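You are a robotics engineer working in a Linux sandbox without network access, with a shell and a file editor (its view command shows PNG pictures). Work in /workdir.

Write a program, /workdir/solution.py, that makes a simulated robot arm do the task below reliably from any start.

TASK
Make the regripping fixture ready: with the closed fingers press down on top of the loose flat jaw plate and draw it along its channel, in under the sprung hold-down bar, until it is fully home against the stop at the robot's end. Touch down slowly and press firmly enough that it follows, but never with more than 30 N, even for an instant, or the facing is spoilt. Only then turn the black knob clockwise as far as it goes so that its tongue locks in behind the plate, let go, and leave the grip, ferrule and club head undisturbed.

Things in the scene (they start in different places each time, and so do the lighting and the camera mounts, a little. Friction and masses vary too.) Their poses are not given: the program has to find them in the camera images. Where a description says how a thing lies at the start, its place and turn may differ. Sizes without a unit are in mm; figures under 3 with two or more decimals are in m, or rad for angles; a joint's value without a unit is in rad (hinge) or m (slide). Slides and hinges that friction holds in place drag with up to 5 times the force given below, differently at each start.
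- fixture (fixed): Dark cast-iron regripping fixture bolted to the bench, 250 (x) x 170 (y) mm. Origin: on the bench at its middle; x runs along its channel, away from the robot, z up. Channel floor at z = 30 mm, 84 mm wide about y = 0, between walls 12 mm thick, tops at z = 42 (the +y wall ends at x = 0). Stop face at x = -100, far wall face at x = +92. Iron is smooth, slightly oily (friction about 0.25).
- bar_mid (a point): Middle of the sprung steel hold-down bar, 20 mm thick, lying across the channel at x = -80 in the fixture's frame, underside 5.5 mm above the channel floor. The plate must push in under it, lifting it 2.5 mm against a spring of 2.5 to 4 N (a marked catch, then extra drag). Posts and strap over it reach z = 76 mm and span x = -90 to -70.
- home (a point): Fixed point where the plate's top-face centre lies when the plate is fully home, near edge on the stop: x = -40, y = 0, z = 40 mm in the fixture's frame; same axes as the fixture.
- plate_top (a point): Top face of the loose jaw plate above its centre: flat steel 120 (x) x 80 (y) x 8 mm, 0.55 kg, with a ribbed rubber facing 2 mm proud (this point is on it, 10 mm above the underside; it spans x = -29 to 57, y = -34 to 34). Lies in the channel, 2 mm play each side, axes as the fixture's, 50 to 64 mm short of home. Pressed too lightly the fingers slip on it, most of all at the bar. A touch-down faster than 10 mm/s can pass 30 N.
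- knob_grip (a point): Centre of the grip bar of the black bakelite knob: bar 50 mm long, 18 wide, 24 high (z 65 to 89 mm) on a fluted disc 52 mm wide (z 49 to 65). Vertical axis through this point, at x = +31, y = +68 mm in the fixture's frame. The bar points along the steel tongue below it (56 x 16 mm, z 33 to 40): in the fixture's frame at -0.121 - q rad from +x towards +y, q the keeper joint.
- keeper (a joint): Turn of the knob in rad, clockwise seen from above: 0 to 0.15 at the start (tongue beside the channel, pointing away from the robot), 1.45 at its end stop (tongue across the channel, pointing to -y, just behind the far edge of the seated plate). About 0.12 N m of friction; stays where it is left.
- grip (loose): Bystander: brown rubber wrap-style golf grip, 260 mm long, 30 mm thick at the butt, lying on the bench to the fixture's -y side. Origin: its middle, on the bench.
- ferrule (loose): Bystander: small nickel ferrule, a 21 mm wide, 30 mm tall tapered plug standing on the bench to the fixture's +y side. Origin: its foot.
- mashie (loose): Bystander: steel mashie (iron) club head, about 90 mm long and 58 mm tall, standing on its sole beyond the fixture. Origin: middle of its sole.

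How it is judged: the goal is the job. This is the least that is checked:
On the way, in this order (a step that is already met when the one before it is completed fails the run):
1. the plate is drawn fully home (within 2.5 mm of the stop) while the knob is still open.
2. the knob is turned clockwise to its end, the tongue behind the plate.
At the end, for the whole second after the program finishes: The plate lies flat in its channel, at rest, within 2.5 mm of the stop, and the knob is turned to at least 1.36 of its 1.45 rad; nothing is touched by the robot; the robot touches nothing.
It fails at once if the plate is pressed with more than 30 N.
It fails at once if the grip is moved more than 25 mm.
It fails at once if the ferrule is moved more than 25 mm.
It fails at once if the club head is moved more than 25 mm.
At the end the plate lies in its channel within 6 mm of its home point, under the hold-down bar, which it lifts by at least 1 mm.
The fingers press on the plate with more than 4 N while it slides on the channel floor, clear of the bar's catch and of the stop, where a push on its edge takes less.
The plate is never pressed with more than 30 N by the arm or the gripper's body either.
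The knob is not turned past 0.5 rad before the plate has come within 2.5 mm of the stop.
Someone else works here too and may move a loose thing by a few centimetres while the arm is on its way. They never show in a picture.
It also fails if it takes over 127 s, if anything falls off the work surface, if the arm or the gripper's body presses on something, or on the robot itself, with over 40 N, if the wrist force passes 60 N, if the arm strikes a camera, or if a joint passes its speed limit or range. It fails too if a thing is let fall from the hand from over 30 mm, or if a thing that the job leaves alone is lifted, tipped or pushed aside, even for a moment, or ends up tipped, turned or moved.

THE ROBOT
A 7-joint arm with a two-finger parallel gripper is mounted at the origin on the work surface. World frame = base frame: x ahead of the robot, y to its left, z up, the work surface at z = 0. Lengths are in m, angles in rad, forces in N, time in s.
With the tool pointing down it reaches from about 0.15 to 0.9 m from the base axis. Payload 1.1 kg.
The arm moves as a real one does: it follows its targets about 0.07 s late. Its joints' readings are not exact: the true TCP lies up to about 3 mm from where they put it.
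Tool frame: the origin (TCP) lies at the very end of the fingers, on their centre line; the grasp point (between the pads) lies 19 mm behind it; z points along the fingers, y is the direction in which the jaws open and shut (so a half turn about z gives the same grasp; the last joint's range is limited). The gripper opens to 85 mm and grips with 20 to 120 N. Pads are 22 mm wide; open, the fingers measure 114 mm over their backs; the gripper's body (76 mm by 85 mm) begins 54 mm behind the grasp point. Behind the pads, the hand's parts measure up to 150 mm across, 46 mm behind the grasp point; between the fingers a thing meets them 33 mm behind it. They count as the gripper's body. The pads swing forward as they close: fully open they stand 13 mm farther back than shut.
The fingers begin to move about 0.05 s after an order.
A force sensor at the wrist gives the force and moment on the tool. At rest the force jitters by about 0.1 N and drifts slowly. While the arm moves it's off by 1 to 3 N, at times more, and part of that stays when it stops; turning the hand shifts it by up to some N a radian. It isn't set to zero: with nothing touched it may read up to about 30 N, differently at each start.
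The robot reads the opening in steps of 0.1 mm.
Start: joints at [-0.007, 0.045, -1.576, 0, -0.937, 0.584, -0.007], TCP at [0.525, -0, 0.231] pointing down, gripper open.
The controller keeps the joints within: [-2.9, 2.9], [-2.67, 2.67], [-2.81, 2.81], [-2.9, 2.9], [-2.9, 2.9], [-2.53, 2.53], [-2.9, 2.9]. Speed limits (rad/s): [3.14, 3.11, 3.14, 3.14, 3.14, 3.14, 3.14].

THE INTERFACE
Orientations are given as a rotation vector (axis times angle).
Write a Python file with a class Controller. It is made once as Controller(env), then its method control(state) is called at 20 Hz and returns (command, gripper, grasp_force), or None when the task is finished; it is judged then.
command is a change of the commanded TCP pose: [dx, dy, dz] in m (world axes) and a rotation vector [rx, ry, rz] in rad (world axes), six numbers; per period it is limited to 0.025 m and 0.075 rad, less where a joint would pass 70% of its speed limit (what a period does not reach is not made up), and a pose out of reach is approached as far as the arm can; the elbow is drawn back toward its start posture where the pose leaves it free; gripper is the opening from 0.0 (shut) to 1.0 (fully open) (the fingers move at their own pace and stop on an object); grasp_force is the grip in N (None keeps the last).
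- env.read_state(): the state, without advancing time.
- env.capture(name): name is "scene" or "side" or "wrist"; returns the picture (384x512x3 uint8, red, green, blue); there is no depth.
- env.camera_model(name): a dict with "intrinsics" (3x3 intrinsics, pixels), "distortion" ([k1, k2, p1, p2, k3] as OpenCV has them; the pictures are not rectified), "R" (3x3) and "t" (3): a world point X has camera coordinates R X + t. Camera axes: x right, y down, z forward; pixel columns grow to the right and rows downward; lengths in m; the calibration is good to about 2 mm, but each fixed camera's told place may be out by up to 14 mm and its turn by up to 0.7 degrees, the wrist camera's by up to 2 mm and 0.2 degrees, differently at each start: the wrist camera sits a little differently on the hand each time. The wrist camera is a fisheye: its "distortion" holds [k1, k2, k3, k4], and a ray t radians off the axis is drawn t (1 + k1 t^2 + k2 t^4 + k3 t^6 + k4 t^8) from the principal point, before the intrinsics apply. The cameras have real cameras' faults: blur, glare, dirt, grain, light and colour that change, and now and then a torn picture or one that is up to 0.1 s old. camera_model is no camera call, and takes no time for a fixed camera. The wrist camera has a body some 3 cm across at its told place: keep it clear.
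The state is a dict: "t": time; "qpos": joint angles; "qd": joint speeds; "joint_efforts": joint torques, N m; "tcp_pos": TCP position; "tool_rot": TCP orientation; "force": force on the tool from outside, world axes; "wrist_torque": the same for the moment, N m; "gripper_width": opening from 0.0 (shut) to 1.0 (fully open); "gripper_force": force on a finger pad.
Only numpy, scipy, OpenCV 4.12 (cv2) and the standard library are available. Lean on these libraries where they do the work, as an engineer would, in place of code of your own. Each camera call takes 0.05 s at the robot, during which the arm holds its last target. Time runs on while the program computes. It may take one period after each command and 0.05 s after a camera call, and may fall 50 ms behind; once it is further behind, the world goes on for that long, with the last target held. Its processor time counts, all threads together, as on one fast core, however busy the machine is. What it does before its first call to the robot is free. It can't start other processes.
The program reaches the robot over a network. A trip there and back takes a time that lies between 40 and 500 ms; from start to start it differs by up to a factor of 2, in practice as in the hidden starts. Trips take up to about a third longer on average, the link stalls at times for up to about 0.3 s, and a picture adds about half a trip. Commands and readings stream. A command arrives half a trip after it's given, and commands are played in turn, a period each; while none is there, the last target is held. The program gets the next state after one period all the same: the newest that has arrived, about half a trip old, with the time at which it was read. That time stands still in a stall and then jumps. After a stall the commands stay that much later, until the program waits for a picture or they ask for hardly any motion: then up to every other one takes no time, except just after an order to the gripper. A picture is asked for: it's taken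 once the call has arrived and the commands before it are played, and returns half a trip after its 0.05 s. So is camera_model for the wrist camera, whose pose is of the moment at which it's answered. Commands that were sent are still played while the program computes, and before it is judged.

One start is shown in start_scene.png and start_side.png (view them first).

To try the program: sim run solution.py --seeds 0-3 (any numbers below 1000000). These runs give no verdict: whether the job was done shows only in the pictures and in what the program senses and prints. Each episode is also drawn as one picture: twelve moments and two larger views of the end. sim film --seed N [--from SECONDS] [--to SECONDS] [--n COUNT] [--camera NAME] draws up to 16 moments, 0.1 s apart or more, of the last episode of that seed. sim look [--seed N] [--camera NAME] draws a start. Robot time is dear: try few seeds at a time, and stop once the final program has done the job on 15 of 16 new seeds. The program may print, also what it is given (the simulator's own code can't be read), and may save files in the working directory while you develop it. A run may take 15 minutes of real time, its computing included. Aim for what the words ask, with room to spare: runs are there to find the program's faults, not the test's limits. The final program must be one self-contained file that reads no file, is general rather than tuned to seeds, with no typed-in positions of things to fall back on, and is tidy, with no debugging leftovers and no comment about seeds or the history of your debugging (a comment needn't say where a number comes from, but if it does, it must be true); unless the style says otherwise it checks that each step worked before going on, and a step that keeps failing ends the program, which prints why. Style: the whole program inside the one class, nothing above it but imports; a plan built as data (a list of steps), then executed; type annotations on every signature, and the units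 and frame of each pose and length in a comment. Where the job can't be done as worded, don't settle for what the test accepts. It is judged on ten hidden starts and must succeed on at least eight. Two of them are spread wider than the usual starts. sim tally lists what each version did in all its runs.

View /workdir/start_scene.png

View /workdir/start_side.png

```bash
cd /workdir; ls -la; sim --help; sim run --help; sim look --help; sim film --help; nproc; python3 -V
```

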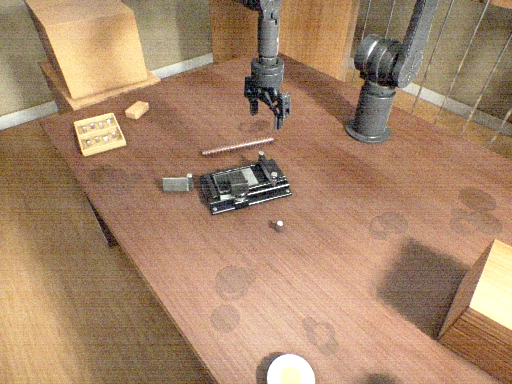

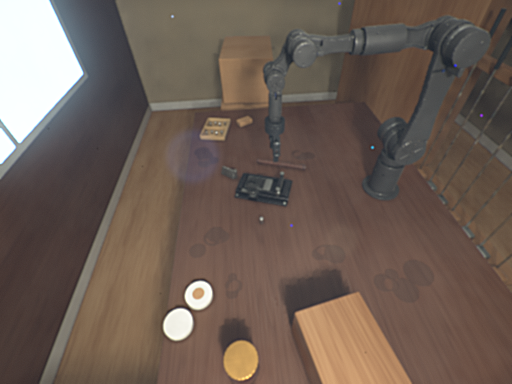

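```text
total 660
drwxr-xr-x  3 agent agent   4096 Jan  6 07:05 .
drwxr-xr-x 23 root  root    4096 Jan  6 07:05 ..
drwxr-xr-x  2 agent agent   4096 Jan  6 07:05 pics
-rw-r--r--  1 agent agent 417991 Jan  1  1970 start_scene.png
-rw-r--r--  1 agent agent 239547 Jan  1  1970 start_side.png
usage: sim [-h] {run,look,film,tally} ...

positional arguments:
  {run,look,film,tally}

options:
  -h, --help            show this help message and exit
usage: sim run [-h] [--seeds SEEDS] [--film] program

positional arguments:
  program

options:
  -h, --help     show this help message and exit
  --seeds SEEDS
  --film
usage: sim look [-h] [--seed SEED] [--camera CAMERA]

options:
  -h, --help       show this help message and exit
  --seed SEED
  --camera CAMERA
usage: sim film [-h] [--seed SEED] [--from START] [--to STOP] [--n N]
                [--camera CAMERA]

options:
  -h, --help       show this help message and exit
  --seed SEED
  --from START
  --to STOP
  --n N
  --camera CAMERA
4
Python 3.13.15
```

```bash
cd /workdir; sim look --seed 0 --camera wrist; sim look --seed 1; sim tally; ls -la pics; python3 -c "import matplotlib; print('mpl')"; pip list 2>/dev/null
```

```text
picture: /workdir/pics/look_1.png
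picture: /workdir/pics/look_2.png
no runs yet
total 644
drwxr-xr-x 2 agent agent   4096 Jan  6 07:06 .
drwxr-xr-x 3 agent agent   4096 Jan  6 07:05 ..
-rw-r--r-- 1 agent agent 367653 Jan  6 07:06 look_1.png
-rw-r--r-- 1 agent agent 279393 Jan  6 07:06 look_2.png
Traceback (most recent call last):
  File "<string>", line 1, in <module>
    import matplotlib; print('mpl')
    ^^^^^^^^^^^^^^^^^
ModuleNotFoundError: No module named 'matplotlib'
```

View /workdir/pics/look_1.png

View /workdir/pics/look_2.png

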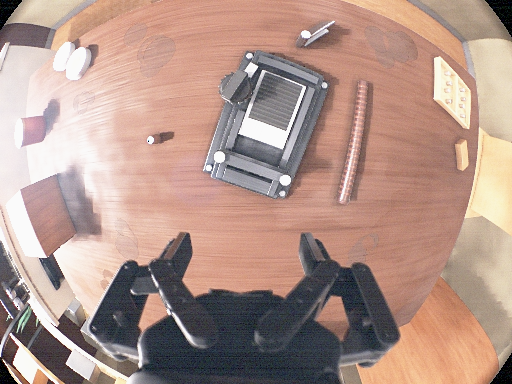

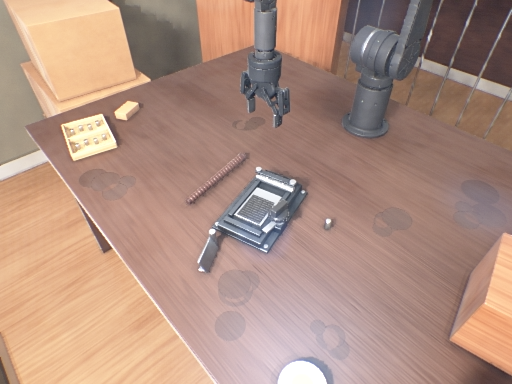

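```bash
cd /workdir; mkdir -p dev data; cat > dev/probe1.py <<'E'
import numpy as np, pickle, time, os
from scipy.spatial.transform import Rotation as Rot
class Controller:
    def __init__(self, env):
        self.env=env; self.g=self.run(); self.log=[]; self.shots=[]
    def shot(self,name):
        t0=self.env.read_state()['t']
        im=self.env.capture(name); cm=self.env.camera_model(name); s=self.env.read_state()
        print(name,t0,s['t'])
        self.shots.append((name,im,cm,s))
    def move(self,d,n,g):
        for i in range(n): yield (np.array(d)/n,g,40)
        for i in range(14): yield (np.zeros(6),g,40)
    def run(self):
        print(self.s)
        for n in ['scene','side','wrist']: self.shot(n)
        print(self.shots[-1][2])
        yield from self.move([0,0,-.06,0,0,0],14,0.)
        self.shot('wrist')
        yield from self.move([-.05,0,-.04,0,0,0],14,0.)
        self.shot('wrist')
        k=len(os.listdir('/workdir/data'))
        pickle.dump((self.shots,self.log),open(f'/workdir/data/p1_{k}_{os.getpid()}.pkl','wb'))
    def control(self,s):
        self.s=s; self.log.append(s)
        return next(self.g,None)
E
sim run dev/probe1.py --seeds 0-2; ls data
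```

```text
seed 0: ran (8.1 s)
  peaks (forces smoothed over 0.04 s; joint_speed as a share of its limit): {'wrist_N': 1.09, 'joint_speed': 0.09}
  printed:
    {'t': 0.0, 'qpos': array([-7.51192552e-03,  4.51922604e-02, -1.57651822e+00,  8.14977498e-05,
           -9.36934314e-01,  5.84367861e-01, -7.47743582e-03]), 'qd': array([-0.00359722, -0.00155685, -0.00303034, -0.00019306,  0.00086983,
            0.00524015,  0.00067818]), 'joint_efforts': array([-3.50980888e-02, -2.93750345e+01,  2.14061378e+01, -6.91346787e-01,
            1.52879789e+00,  1.02560515e-02,  3.29843432e-02]), 'tcp_pos': array([5.24582854e-01, 1.29531378e-05, 2.30599951e-01]), 'tool_rot': array([-3.14149983e+00,  6.05988477e-05,  2.22944002e-03]), 'force': array([  3.34540365,   6.43249736, -10.77460059]), 'wrist_torque': array([ 0.1160677 , -0.09016194, -0.02077572]), 'gripper_force': 0.0, 'gripper_width': 1.0005386416861828}
    scene 0.0 0.375
    side 0.375 0.9333
    wrist 0.9333 1.8667
    {'intrinsics': array([[198.8   ,   0.    , 252.8984],
           [  0.    , 198.8064, 193.9704],
           [  0.    ,   0.    ,   1.    ]]), 'distortion': array([-0.02451, -0.00063,  0.00284, -0.00151]), 'R': array([[ 6.94928908e-04, -9.99999757e-01,  5.13934973e-05],
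           [-9.46737487e-01, -6.41366401e-04,  3.22005776e-01],
           [-3.22005665e-01, -2.72427273e-04, -9.46737703e-01]]), 't': array([-0.00773328,  0.45457776,  0.54826782])}
    wrist 3.2667 4.3333
    wrist 5.7167 6.65
seed 1: ran (9.17 s)
  peaks (forces smoothed over 0.04 s; joint_speed as a share of its limit): {'wrist_N': 0.88, 'joint_speed': 0.09}
  printed:
    {'t': 0.0, 'qpos': array([-7.49746570e-03,  4.52055121e-02, -1.57653838e+00,  6.71045719e-05,
           -9.36930229e-01,  5.84406108e-01, -7.50601671e-03]), 'qd': array([-0.00305559, -0.0001813 ,  0.00403629,  0.00301121,  0.00133477,
            0.00242866,  0.00173934]), 'joint_efforts': array([-3.02881477e-02, -2.93392440e+01,  2.14233436e+01, -6.48742165e-01,
            1.56067964e+00,  2.40021224e-02,  3.24239597e-02]), 'tcp_pos': array([5.24563335e-01, 1.47607179e-05, 2.30583204e-01]), 'tool_rot': array([-3.14151361e+00, -8.14196201e-06,  2.33576624e-03]), 'force': array([ 0.9586324 , -6.13041118, -2.77832585]), 'wrist_torque': array([-0.01329907,  0.02690544, -0.08984686]), 'gripper_force': 0.0, 'gripper_width': 1.0005386416861828}
    scene 0.0 0.4917
    side 0.4917 1.0917
    wrist 1.0917 2.3667
    {'intrinsics': array([[198.8   ,   0.    , 252.8984],
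           [  0.    , 198.8064, 193.9704],
           [  0.    ,   0.    ,   1.    ]]), 'distortion': array([-0.02451, -0.00063,  0.00284, -0.00151]), 'R': array([[ 6.94988255e-04, -9.99999757e-01,  5.13135478e-05],
           [-9.46737394e-01, -6.41448253e-04,  3.22006048e-01],
           [-3.22005937e-01, -2.72370876e-04, -9.46737610e-01]]), 't': array([-0.00773249,  0.45457771,  0.54826752])}
    wrist 3.8417 4.9833
    wrist 6.4917 7.6333
seed 2: ran (7.57 s)
  peaks (forces smoothed over 0.04 s; joint_speed as a share of its limit): {'wrist_N': 0.9, 'joint_speed': 0.09}
  printed:
    {'t': 0.0, 'qpos': array([-7.47800281e-03,  4.52060071e-02, -1.57652908e+00,  8.01493312e-05,
           -9.36945961e-01,  5.84417709e-01, -7.49638011e-03]), 'qd': array([ 0.00241563,  0.00129652,  0.00225688, -0.00289334,  0.00087753,
            0.00053874,  0.00059439]), 'joint_efforts': array([-3.57437637e-02, -2.93720956e+01,  2.13698518e+01, -6.91737177e-01,
            1.53860309e+00,  1.26851038e-02, -5.72877338e-03]), 'tcp_pos': array([5.24557306e-01, 3.03846003e-05, 2.30586449e-01]), 'tool_rot': array([-3.14150044e+00, -2.25505958e-05,  2.36470638e-03]), 'force': array([-0.25010366, -2.33761084, -9.24597169]), 'wrist_torque': array([ 0.16133122, -0.00759523, -0.00451106]), 'gripper_force': 0.0, 'gripper_width': 1.0005386416861828}
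    scene 0.0 0.3333
    side 0.3333 0.8083
    wrist 0.8083 1.6083
    {'intrinsics': array([[198.8   ,   0.    , 252.8984],
           [  0.    , 198.8064, 193.9704],
           [  0.    ,   0.    ,   1.    ]]), 'distortion': array([-0.02451, -0.00063,  0.00284, -0.00151]), 'R': array([[ 6.95220404e-04, -9.99999757e-01,  5.12236933e-05],
           [-9.46737428e-01, -6.41697000e-04,  3.22005947e-01],
           [-3.22005836e-01, -2.72360492e-04, -9.46737644e-01]]), 't': array([-0.00773183,  0.45457781,  0.5482674 ])}
    wrist 3.0167 3.8917
    wrist 5.2917 6.1333
seed 0 drawn, picture: /workdir/pics/film_3_0.png
seed 1 drawn, picture: /workdir/pics/film_3_1.png
seed 2 drawn, picture: /workdir/pics/film_3_2.png
3 run
p1_0_1000.pkl
p1_1_1001.pkl
p1_2_1003.pkl
```

```bash
cd /workdir; cat > dev/show.py <<'E'
import pickle,glob,cv2,numpy as np,sys
from scipy.spatial.transform import Rotation as Rot
rows=[]
for f in sorted(glob.glob('data/p1_*')):
    sh,log=pickle.load(open(f,'rb'))
    r=[]
    for n,im,cm,s in sh:
        if n=='wrist':
            r.append(im[...,::-1])
            Rt=Rot.from_rotvec(s['tool_rot']).as_matrix(); C=-cm['R'].T@cm['t']
            print(s['tcp_pos'].round(4),(Rt.T@(C-s['tcp_pos'])).round(5),Rot.from_matrix(Rt.T@cm['R'].T).as_rotvec().round(4),s['force'].round(2),s['gripper_width'])
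        else: print(n,cm['intrinsics'].ravel(),cm['distortion'],-cm['R'].T@cm['t'])
    rows.append(np.hstack(r))
    print([round(l['t'],3) for l in log])
cv2.imwrite('pics/a.png',np.vstack(rows))
E
python3 dev/show.py
```

View /workdir/pics/a.png

```text
scene [345.816   0.    257.164   0.    345.464 192.316   0.      0.      1.   ] [-5.334e-02  6.130e-02  9.000e-05  2.300e-04 -2.032e-02] [1.03472195 0.5552071  0.75420296]
side [267.2          0.         259.84285714   0.         267.2
 192.64285714   0.           0.           1.        ] [-0.0207  0.      0.      0.      0.    ] [0.65426002 0.83580923 0.87077646]
[0.5246 0.     0.2306] [ 0.08214  0.00731 -0.14222] [-0.2563 -0.2559  1.5549] [  3.46   6.45 -10.71] 1.0005386416861828
[0.5249 0.     0.1708] [ 0.08216  0.00729 -0.1421 ] [-0.2565 -0.2561  1.5549] [  3.16   6.55 -10.82] 0.0
[0.475  0.     0.1318] [ 0.08216  0.0073  -0.14223] [-0.2563 -0.2559  1.5549] [  3.3    6.49 -11.06] 0.0
[0.0, 1.9, 1.95, 2.0, 2.075, 2.125, 2.142, 2.192, 2.292, 2.342, 2.35, 2.392, 2.442, 2.492, 2.542, 2.625, 2.675, 2.742, 2.792, 2.85, 2.9, 2.917, 2.942, 2.992, 3.075, 3.125, 3.192, 3.242, 3.267, 4.375, 4.392, 4.442, 4.525, 4.575, 4.592, 4.617, 4.667, 4.775, 4.842, 4.892, 4.933, 4.942, 4.992, 5.042, 5.142, 5.192, 5.242, 5.267, 5.308, 5.358, 5.425, 5.475, 5.533, 5.583, 5.65, 5.7, 5.717]
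scene [345.816   0.    257.164   0.    345.464 192.316   0.      0.      1.   ] [-5.334e-02  6.130e-02  9.000e-05  2.300e-04 -2.032e-02] [1.04097629 0.53613011 0.7081667 ]
side [267.2          0.         259.84285714   0.         267.2
 192.64285714   0.           0.           1.        ] [-0.0207  0.      0.      0.      0.    ] [0.6540499  0.84930654 0.88615621]
[0.5246 0.     0.2306] [ 0.08213  0.00729 -0.14223] [-0.2563 -0.2559  1.5549] [ 1.14 -6.26 -2.94] 1.0005386416861828
[0.5248 0.     0.1706] [ 0.08214  0.00731 -0.1422 ] [-0.2563 -0.2559  1.5549] [ 0.66 -6.39 -2.68] 0.0
[0.4753 0.     0.1315] [ 0.08214  0.00729 -0.14223] [-0.2563 -0.2559  1.5549] [ 1.06 -5.86 -2.78] 0.0
[0.0, 2.5, 2.542, 2.592, 2.642, 2.667, 2.708, 2.758, 2.808, 2.892, 2.942, 2.983, 3.033, 3.083, 3.142, 3.192, 3.242, 3.258, 3.308, 3.358, 3.408, 3.467, 3.517, 3.558, 3.575, 3.625, 3.675, 3.792, 3.842, 5.033, 5.183, 5.233, 5.283, 5.35, 5.4, 5.45, 5.483, 5.517, 5.567, 5.617, 5.692, 5.742, 5.792, 5.842, 5.892, 5.942, 5.992, 6.042, 6.1, 6.15, 6.2, 6.233, 6.283, 6.333, 6.392, 6.442, 6.492]
scene [345.816   0.    257.164   0.    345.464 192.316   0.      0.      1.   ] [-5.334e-02  6.130e-02  9.000e-05  2.300e-04 -2.032e-02] [1.0514667  0.56780985 0.73204047]
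side [267.2          0.         259.84285714   0.         267.2
 192.64285714   0.           0.           1.        ] [-0.0207  0.      0.      0.      0.    ] [0.65253655 0.85816617 0.90932781]
[0.5246 0.     0.2306] [ 0.08215  0.00729 -0.14223] [-0.2563 -0.2559  1.5549] [-0.16 -2.43 -9.04] 1.0005386416861828
[0.5248 0.     0.1706] [ 0.08215  0.00729 -0.14223] [-0.2563 -0.2559  1.5549] [-0.16 -2.28 -9.11] 0.0
[ 0.4753 -0.      0.1318] [ 0.08213  0.00728 -0.14222] [-0.2563 -0.2559  1.5549] [-0.21 -2.32 -9.16] 0.0
[0.0, 1.667, 1.717, 1.767, 1.817, 1.825, 1.875, 1.925, 2.0, 2.05, 2.1, 2.158, 2.208, 2.225, 2.267, 2.317, 2.408, 2.45, 2.5, 2.558, 2.608, 2.658, 2.708, 2.767, 2.817, 2.867, 2.917, 2.967, 3.017, 3.942, 3.983, 4.033, 4.067, 4.117, 4.183, 4.233, 4.292, 4.342, 4.383, 4.433, 4.483, 4.533, 4.583, 4.633, 4.7, 4.733, 4.733, 4.733, 4.733, 4.867, 4.917, 5.042, 5.083, 5.133, 5.175, 5.225, 5.292]
```

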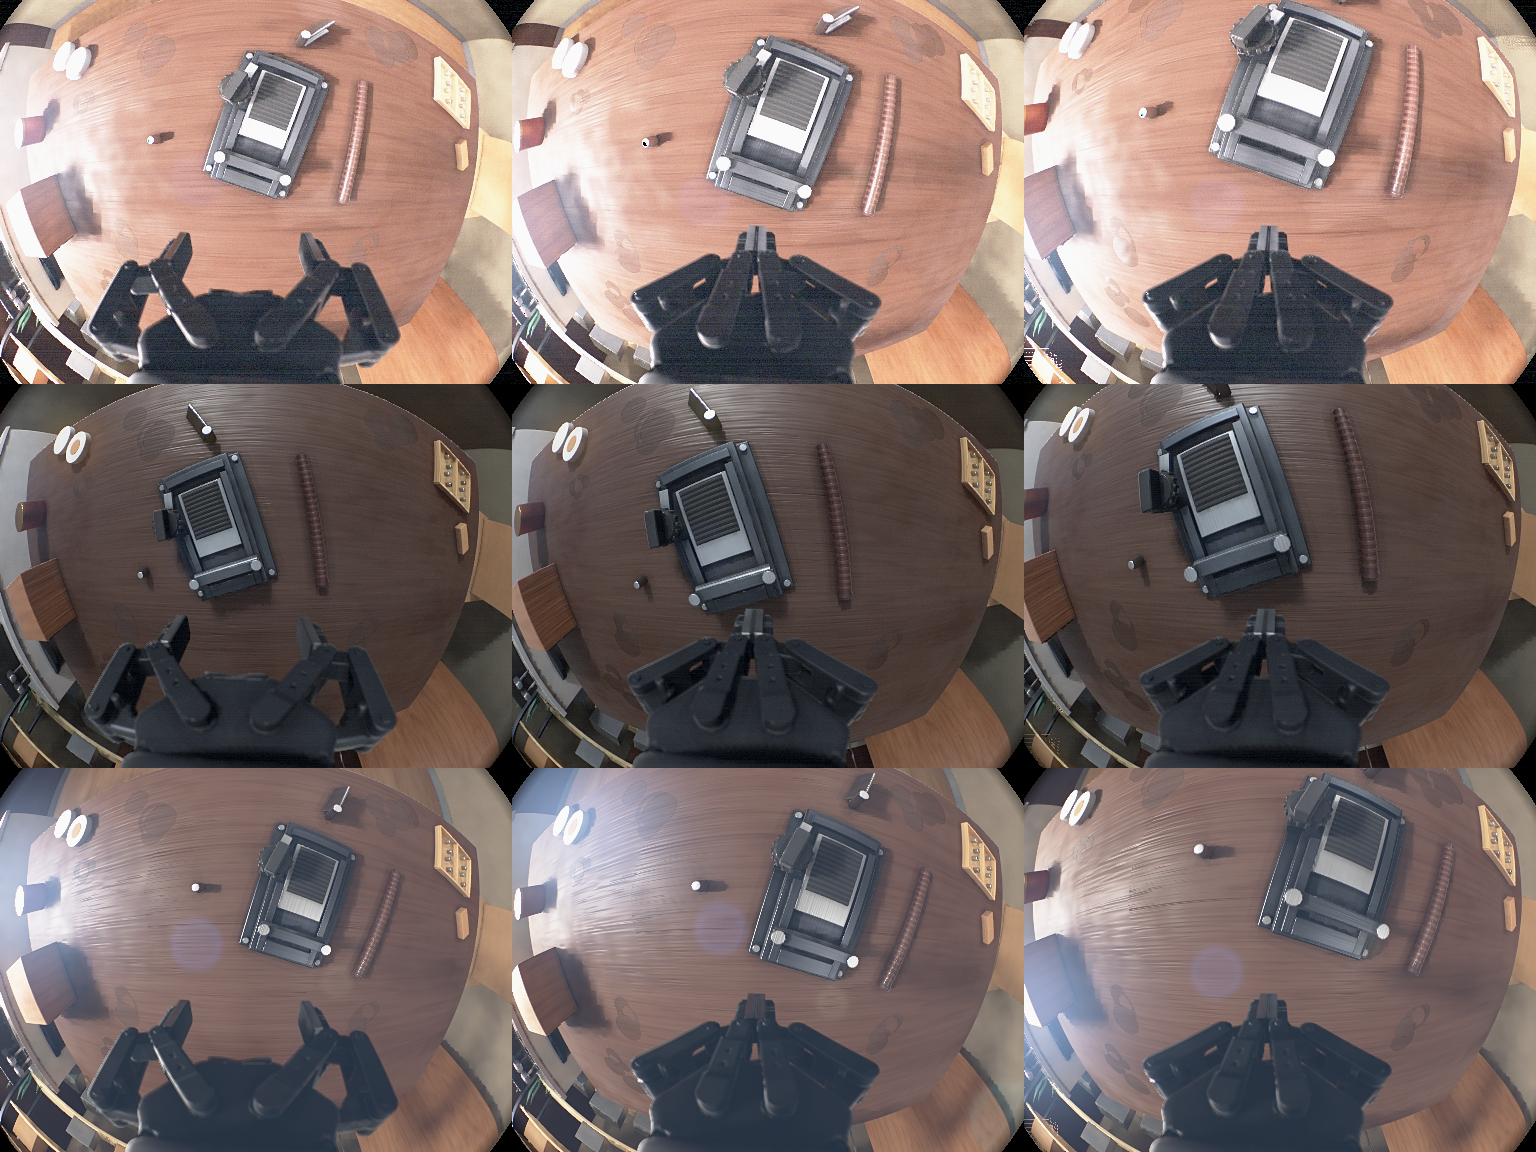

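```bash
cd /workdir; cat > dev/u.py <<'E'
import pickle,glob,cv2,numpy as np,sys
from scipy.spatial.transform import Rotation as Rot
def proj(cm,X):
    P=X@cm['R'].T+cm['t']; r=np.hypot(P[...,0],P[...,1]); t=np.arctan2(r,P[...,2]); k=cm['distortion']; t2=t*t
    d=t*(1+t2*(k[0]+t2*(k[1]+t2*(k[2]+t2*k[3]))))/np.maximum(r,1e-9); K=cm['intrinsics']
    return np.stack([K[0,0]*d*P[...,0]+K[0,2],K[1,1]*d*P[...,1]+K[1,2]],-1)
def f2w(pose,X):
    c,s=np.cos(pose[2]),np.sin(pose[2]); X=np.asarray(X,float)
    return np.stack([pose[0]+c*X[...,0]-s*X[...,1],pose[1]+s*X[...,0]+c*X[...,1],X[...,2]+(pose[3] if len(pose)>3 else 0)],-1)
def ortho(im,cm,pose,z,hx,hy,res,interp=cv2.INTER_CUBIC):
    x,y=np.meshgrid(np.arange(-hx,hx+1e-9,res),np.arange(hy,-hy-1e-9,-res))
    uv=proj(cm,f2w(pose,np.stack([x,y,0*x+z],-1))).astype('f4')
    return cv2.remap(im,uv[...,0],uv[...,1],interp)
E
cat > dev/s2.py <<'E'
from u import *
r=[]
for f in sorted(glob.glob('data/p1_*')):
    sh,log=pickle.load(open(f,'rb'))
    r.append(np.hstack([ortho(sh[i][1],sh[i][2],(.56,0,0),.04,.18,.16,.0006)[...,::-1] for i in (3,4)]))
cv2.imwrite('pics/a.png',np.vstack(r))
sh,log=pickle.load(open(sorted(glob.glob('data/p1_*'))[1],'rb'))
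im=sh[4][1][:240,90:320,::-1]; im=(255*(im/255.)**.6).astype('u1')
cv2.imwrite('pics/b.png',cv2.resize(im,None,fx=5,fy=5,interpolation=cv2.INTER_CUBIC))
E
python3 dev/s2.py
```

View /workdir/pics/a.png

View /workdir/pics/b.png

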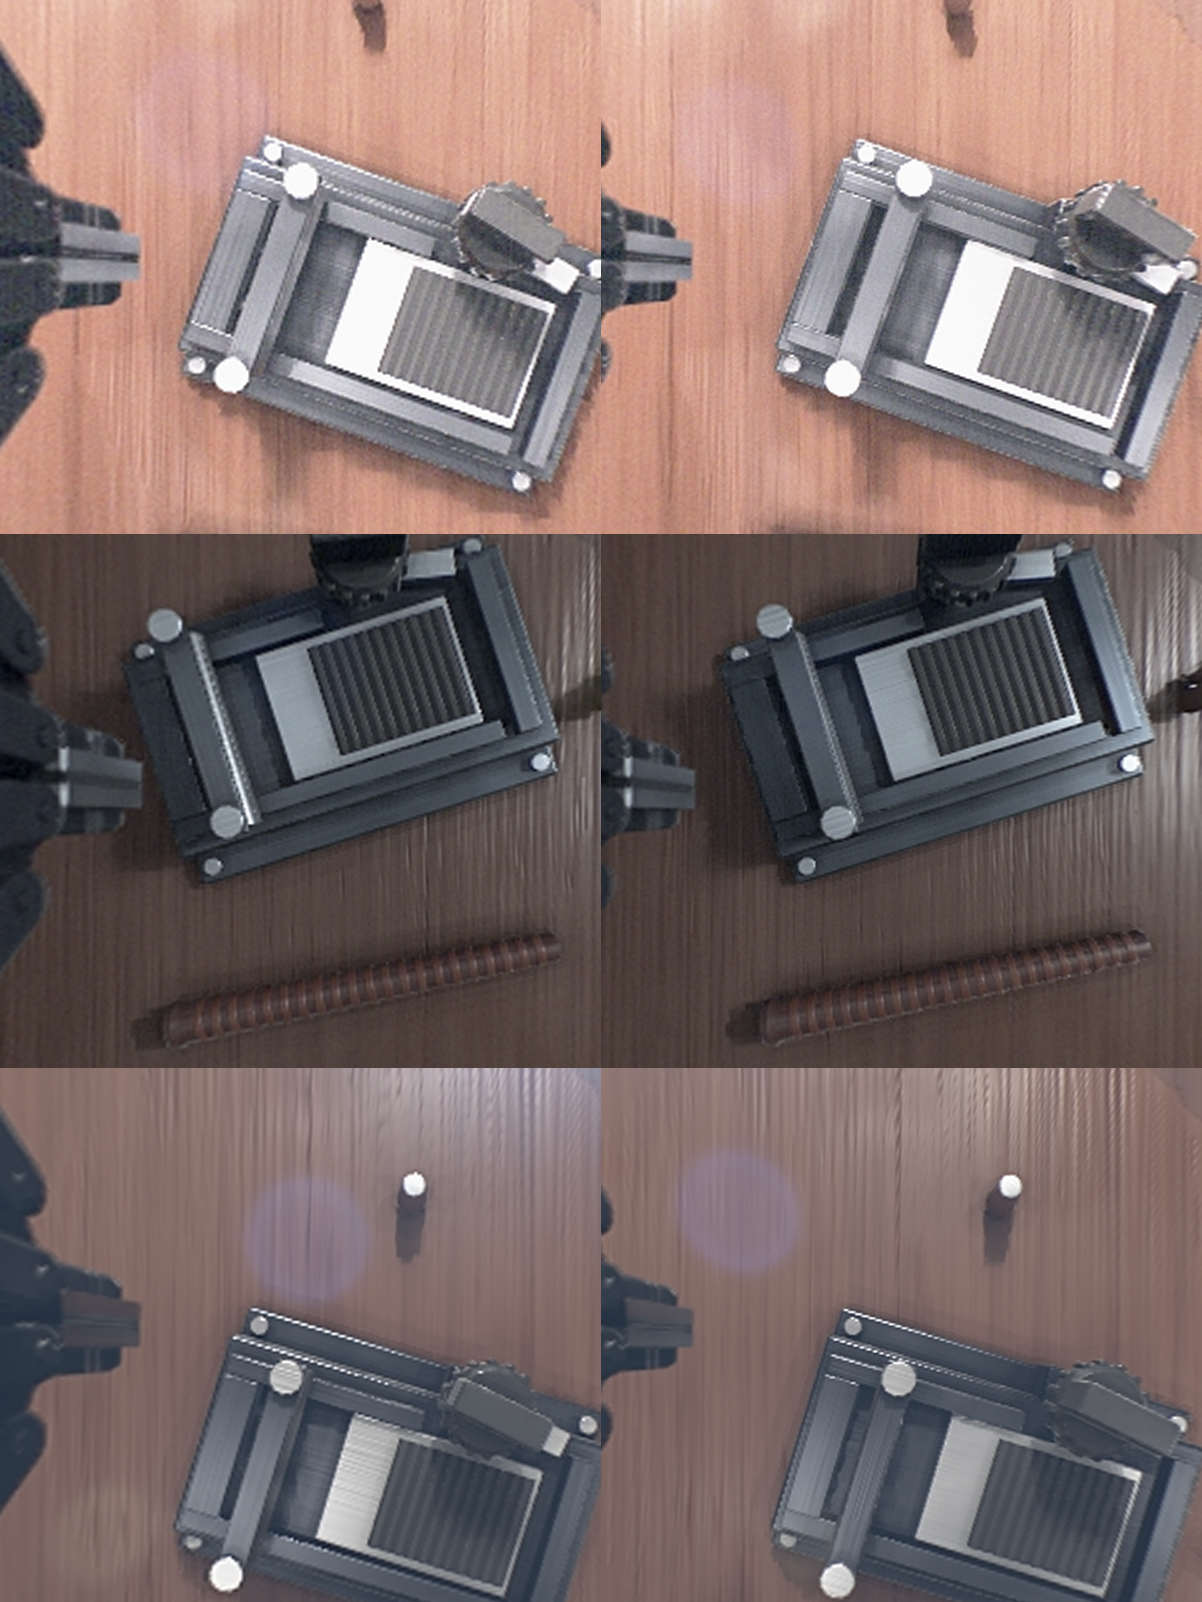

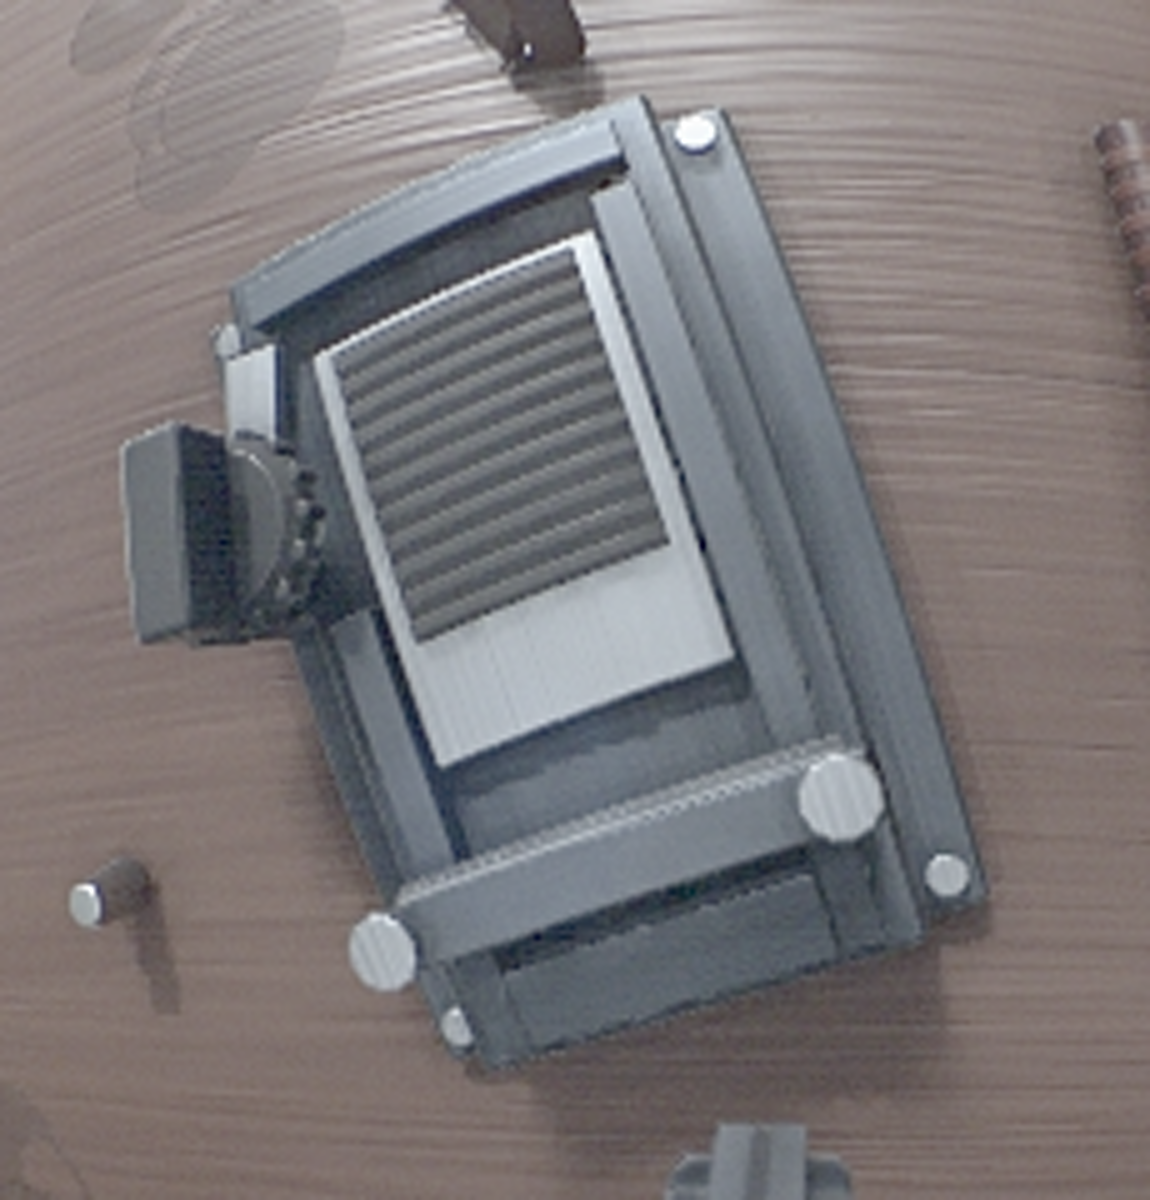

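```bash
cd /workdir; cat >> dev/u.py <<'E'
def coarse(im,cm,verbose=False):
    res=.002; c=(.56,0,0); hx,hy=.3,.34
    g=np.log(cv2.cvtColor(im,cv2.COLOR_RGB2GRAY).astype('f4')+15)
    o=ortho(g,cm,c,.039,hx,hy,res,cv2.INTER_LINEAR)
    n=48; x,y=np.meshgrid(np.arange(-n,n+1)*res,-np.arange(-n,n+1)*res); out=[]
    for yaw in np.arange(-1.2,1.21,.06):
        u=np.cos(yaw)*x+np.sin(yaw)*y; v=-np.sin(yaw)*x+np.cos(yaw)*y
        steel=(abs(u)<.06)&(abs(v)<.04)&~((u>-.029)&(u<.057)&(abs(v)<.034))
        m=(abs(u)<.074)&(abs(v)<.054)
        r=cv2.matchTemplate(o,cv2.GaussianBlur(steel.astype('f4'),(0,0),.8),cv2.TM_CCOEFF_NORMED,mask=m.astype('f4'))
        r[~np.isfinite(r)]=0; r[r>1]=0
        _,s,_,l=cv2.minMaxLoc(r); out.append((s,c[0]-hx+(l[0]+n)*res,hy-(l[1]+n)*res,yaw))
    out.sort(reverse=True)
    if verbose: print(np.round(out[0],3),[np.round(o,2) for o in out if np.hypot(o[1]-out[0][1],o[2]-out[0][2])>.03][:1])
    return out[0]
E
cat > dev/s3.py <<'E'
from u import *
import time
for f in sorted(glob.glob('data/p1_*')):
    sh,log=pickle.load(open(f,'rb'))
    for i in (2,3,4):
        t=time.process_time(); coarse(sh[i][1],sh[i][2],True); print(time.process_time()-t)
E
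python3 dev/s3.py
```

```text
[ 0.695  0.644 -0.04  -0.36 ] [array([ 0.42,  0.7 ,  0.18, -1.08])]
0.517494148
[ 0.693  0.644 -0.04  -0.36 ] [array([ 0.42,  0.46,  0.14, -0.84])]
0.37990415600000005
[ 0.702  0.644 -0.04  -0.36 ] [array([ 0.44,  0.45,  0.14, -0.78])]
0.37897532499999986
[0.766 0.6   0.068 0.3  ] [array([ 0.36,  0.57, -0.21, -0.3 ])]
0.37868353499999996
[0.759 0.602 0.068 0.3  ] [array([ 0.35,  0.47,  0.06, -1.2 ])]
0.3790433850000001
[0.703 0.6   0.068 0.3  ] [array([ 0.43,  0.76, -0.  , -0.36])]
0.37276403599999997
[ 0.849  0.636 -0.102 -0.3  ] [array([ 0.39,  0.67,  0.14, -1.14])]
0.36687161
[ 0.833  0.638 -0.102 -0.3  ] [array([ 0.38,  0.68,  0.13, -1.2 ])]
0.35907225899999995
[ 0.869  0.636 -0.102 -0.3  ] [array([ 0.41,  0.76, -0.01,  0.42])]
0.3578230170000003
```

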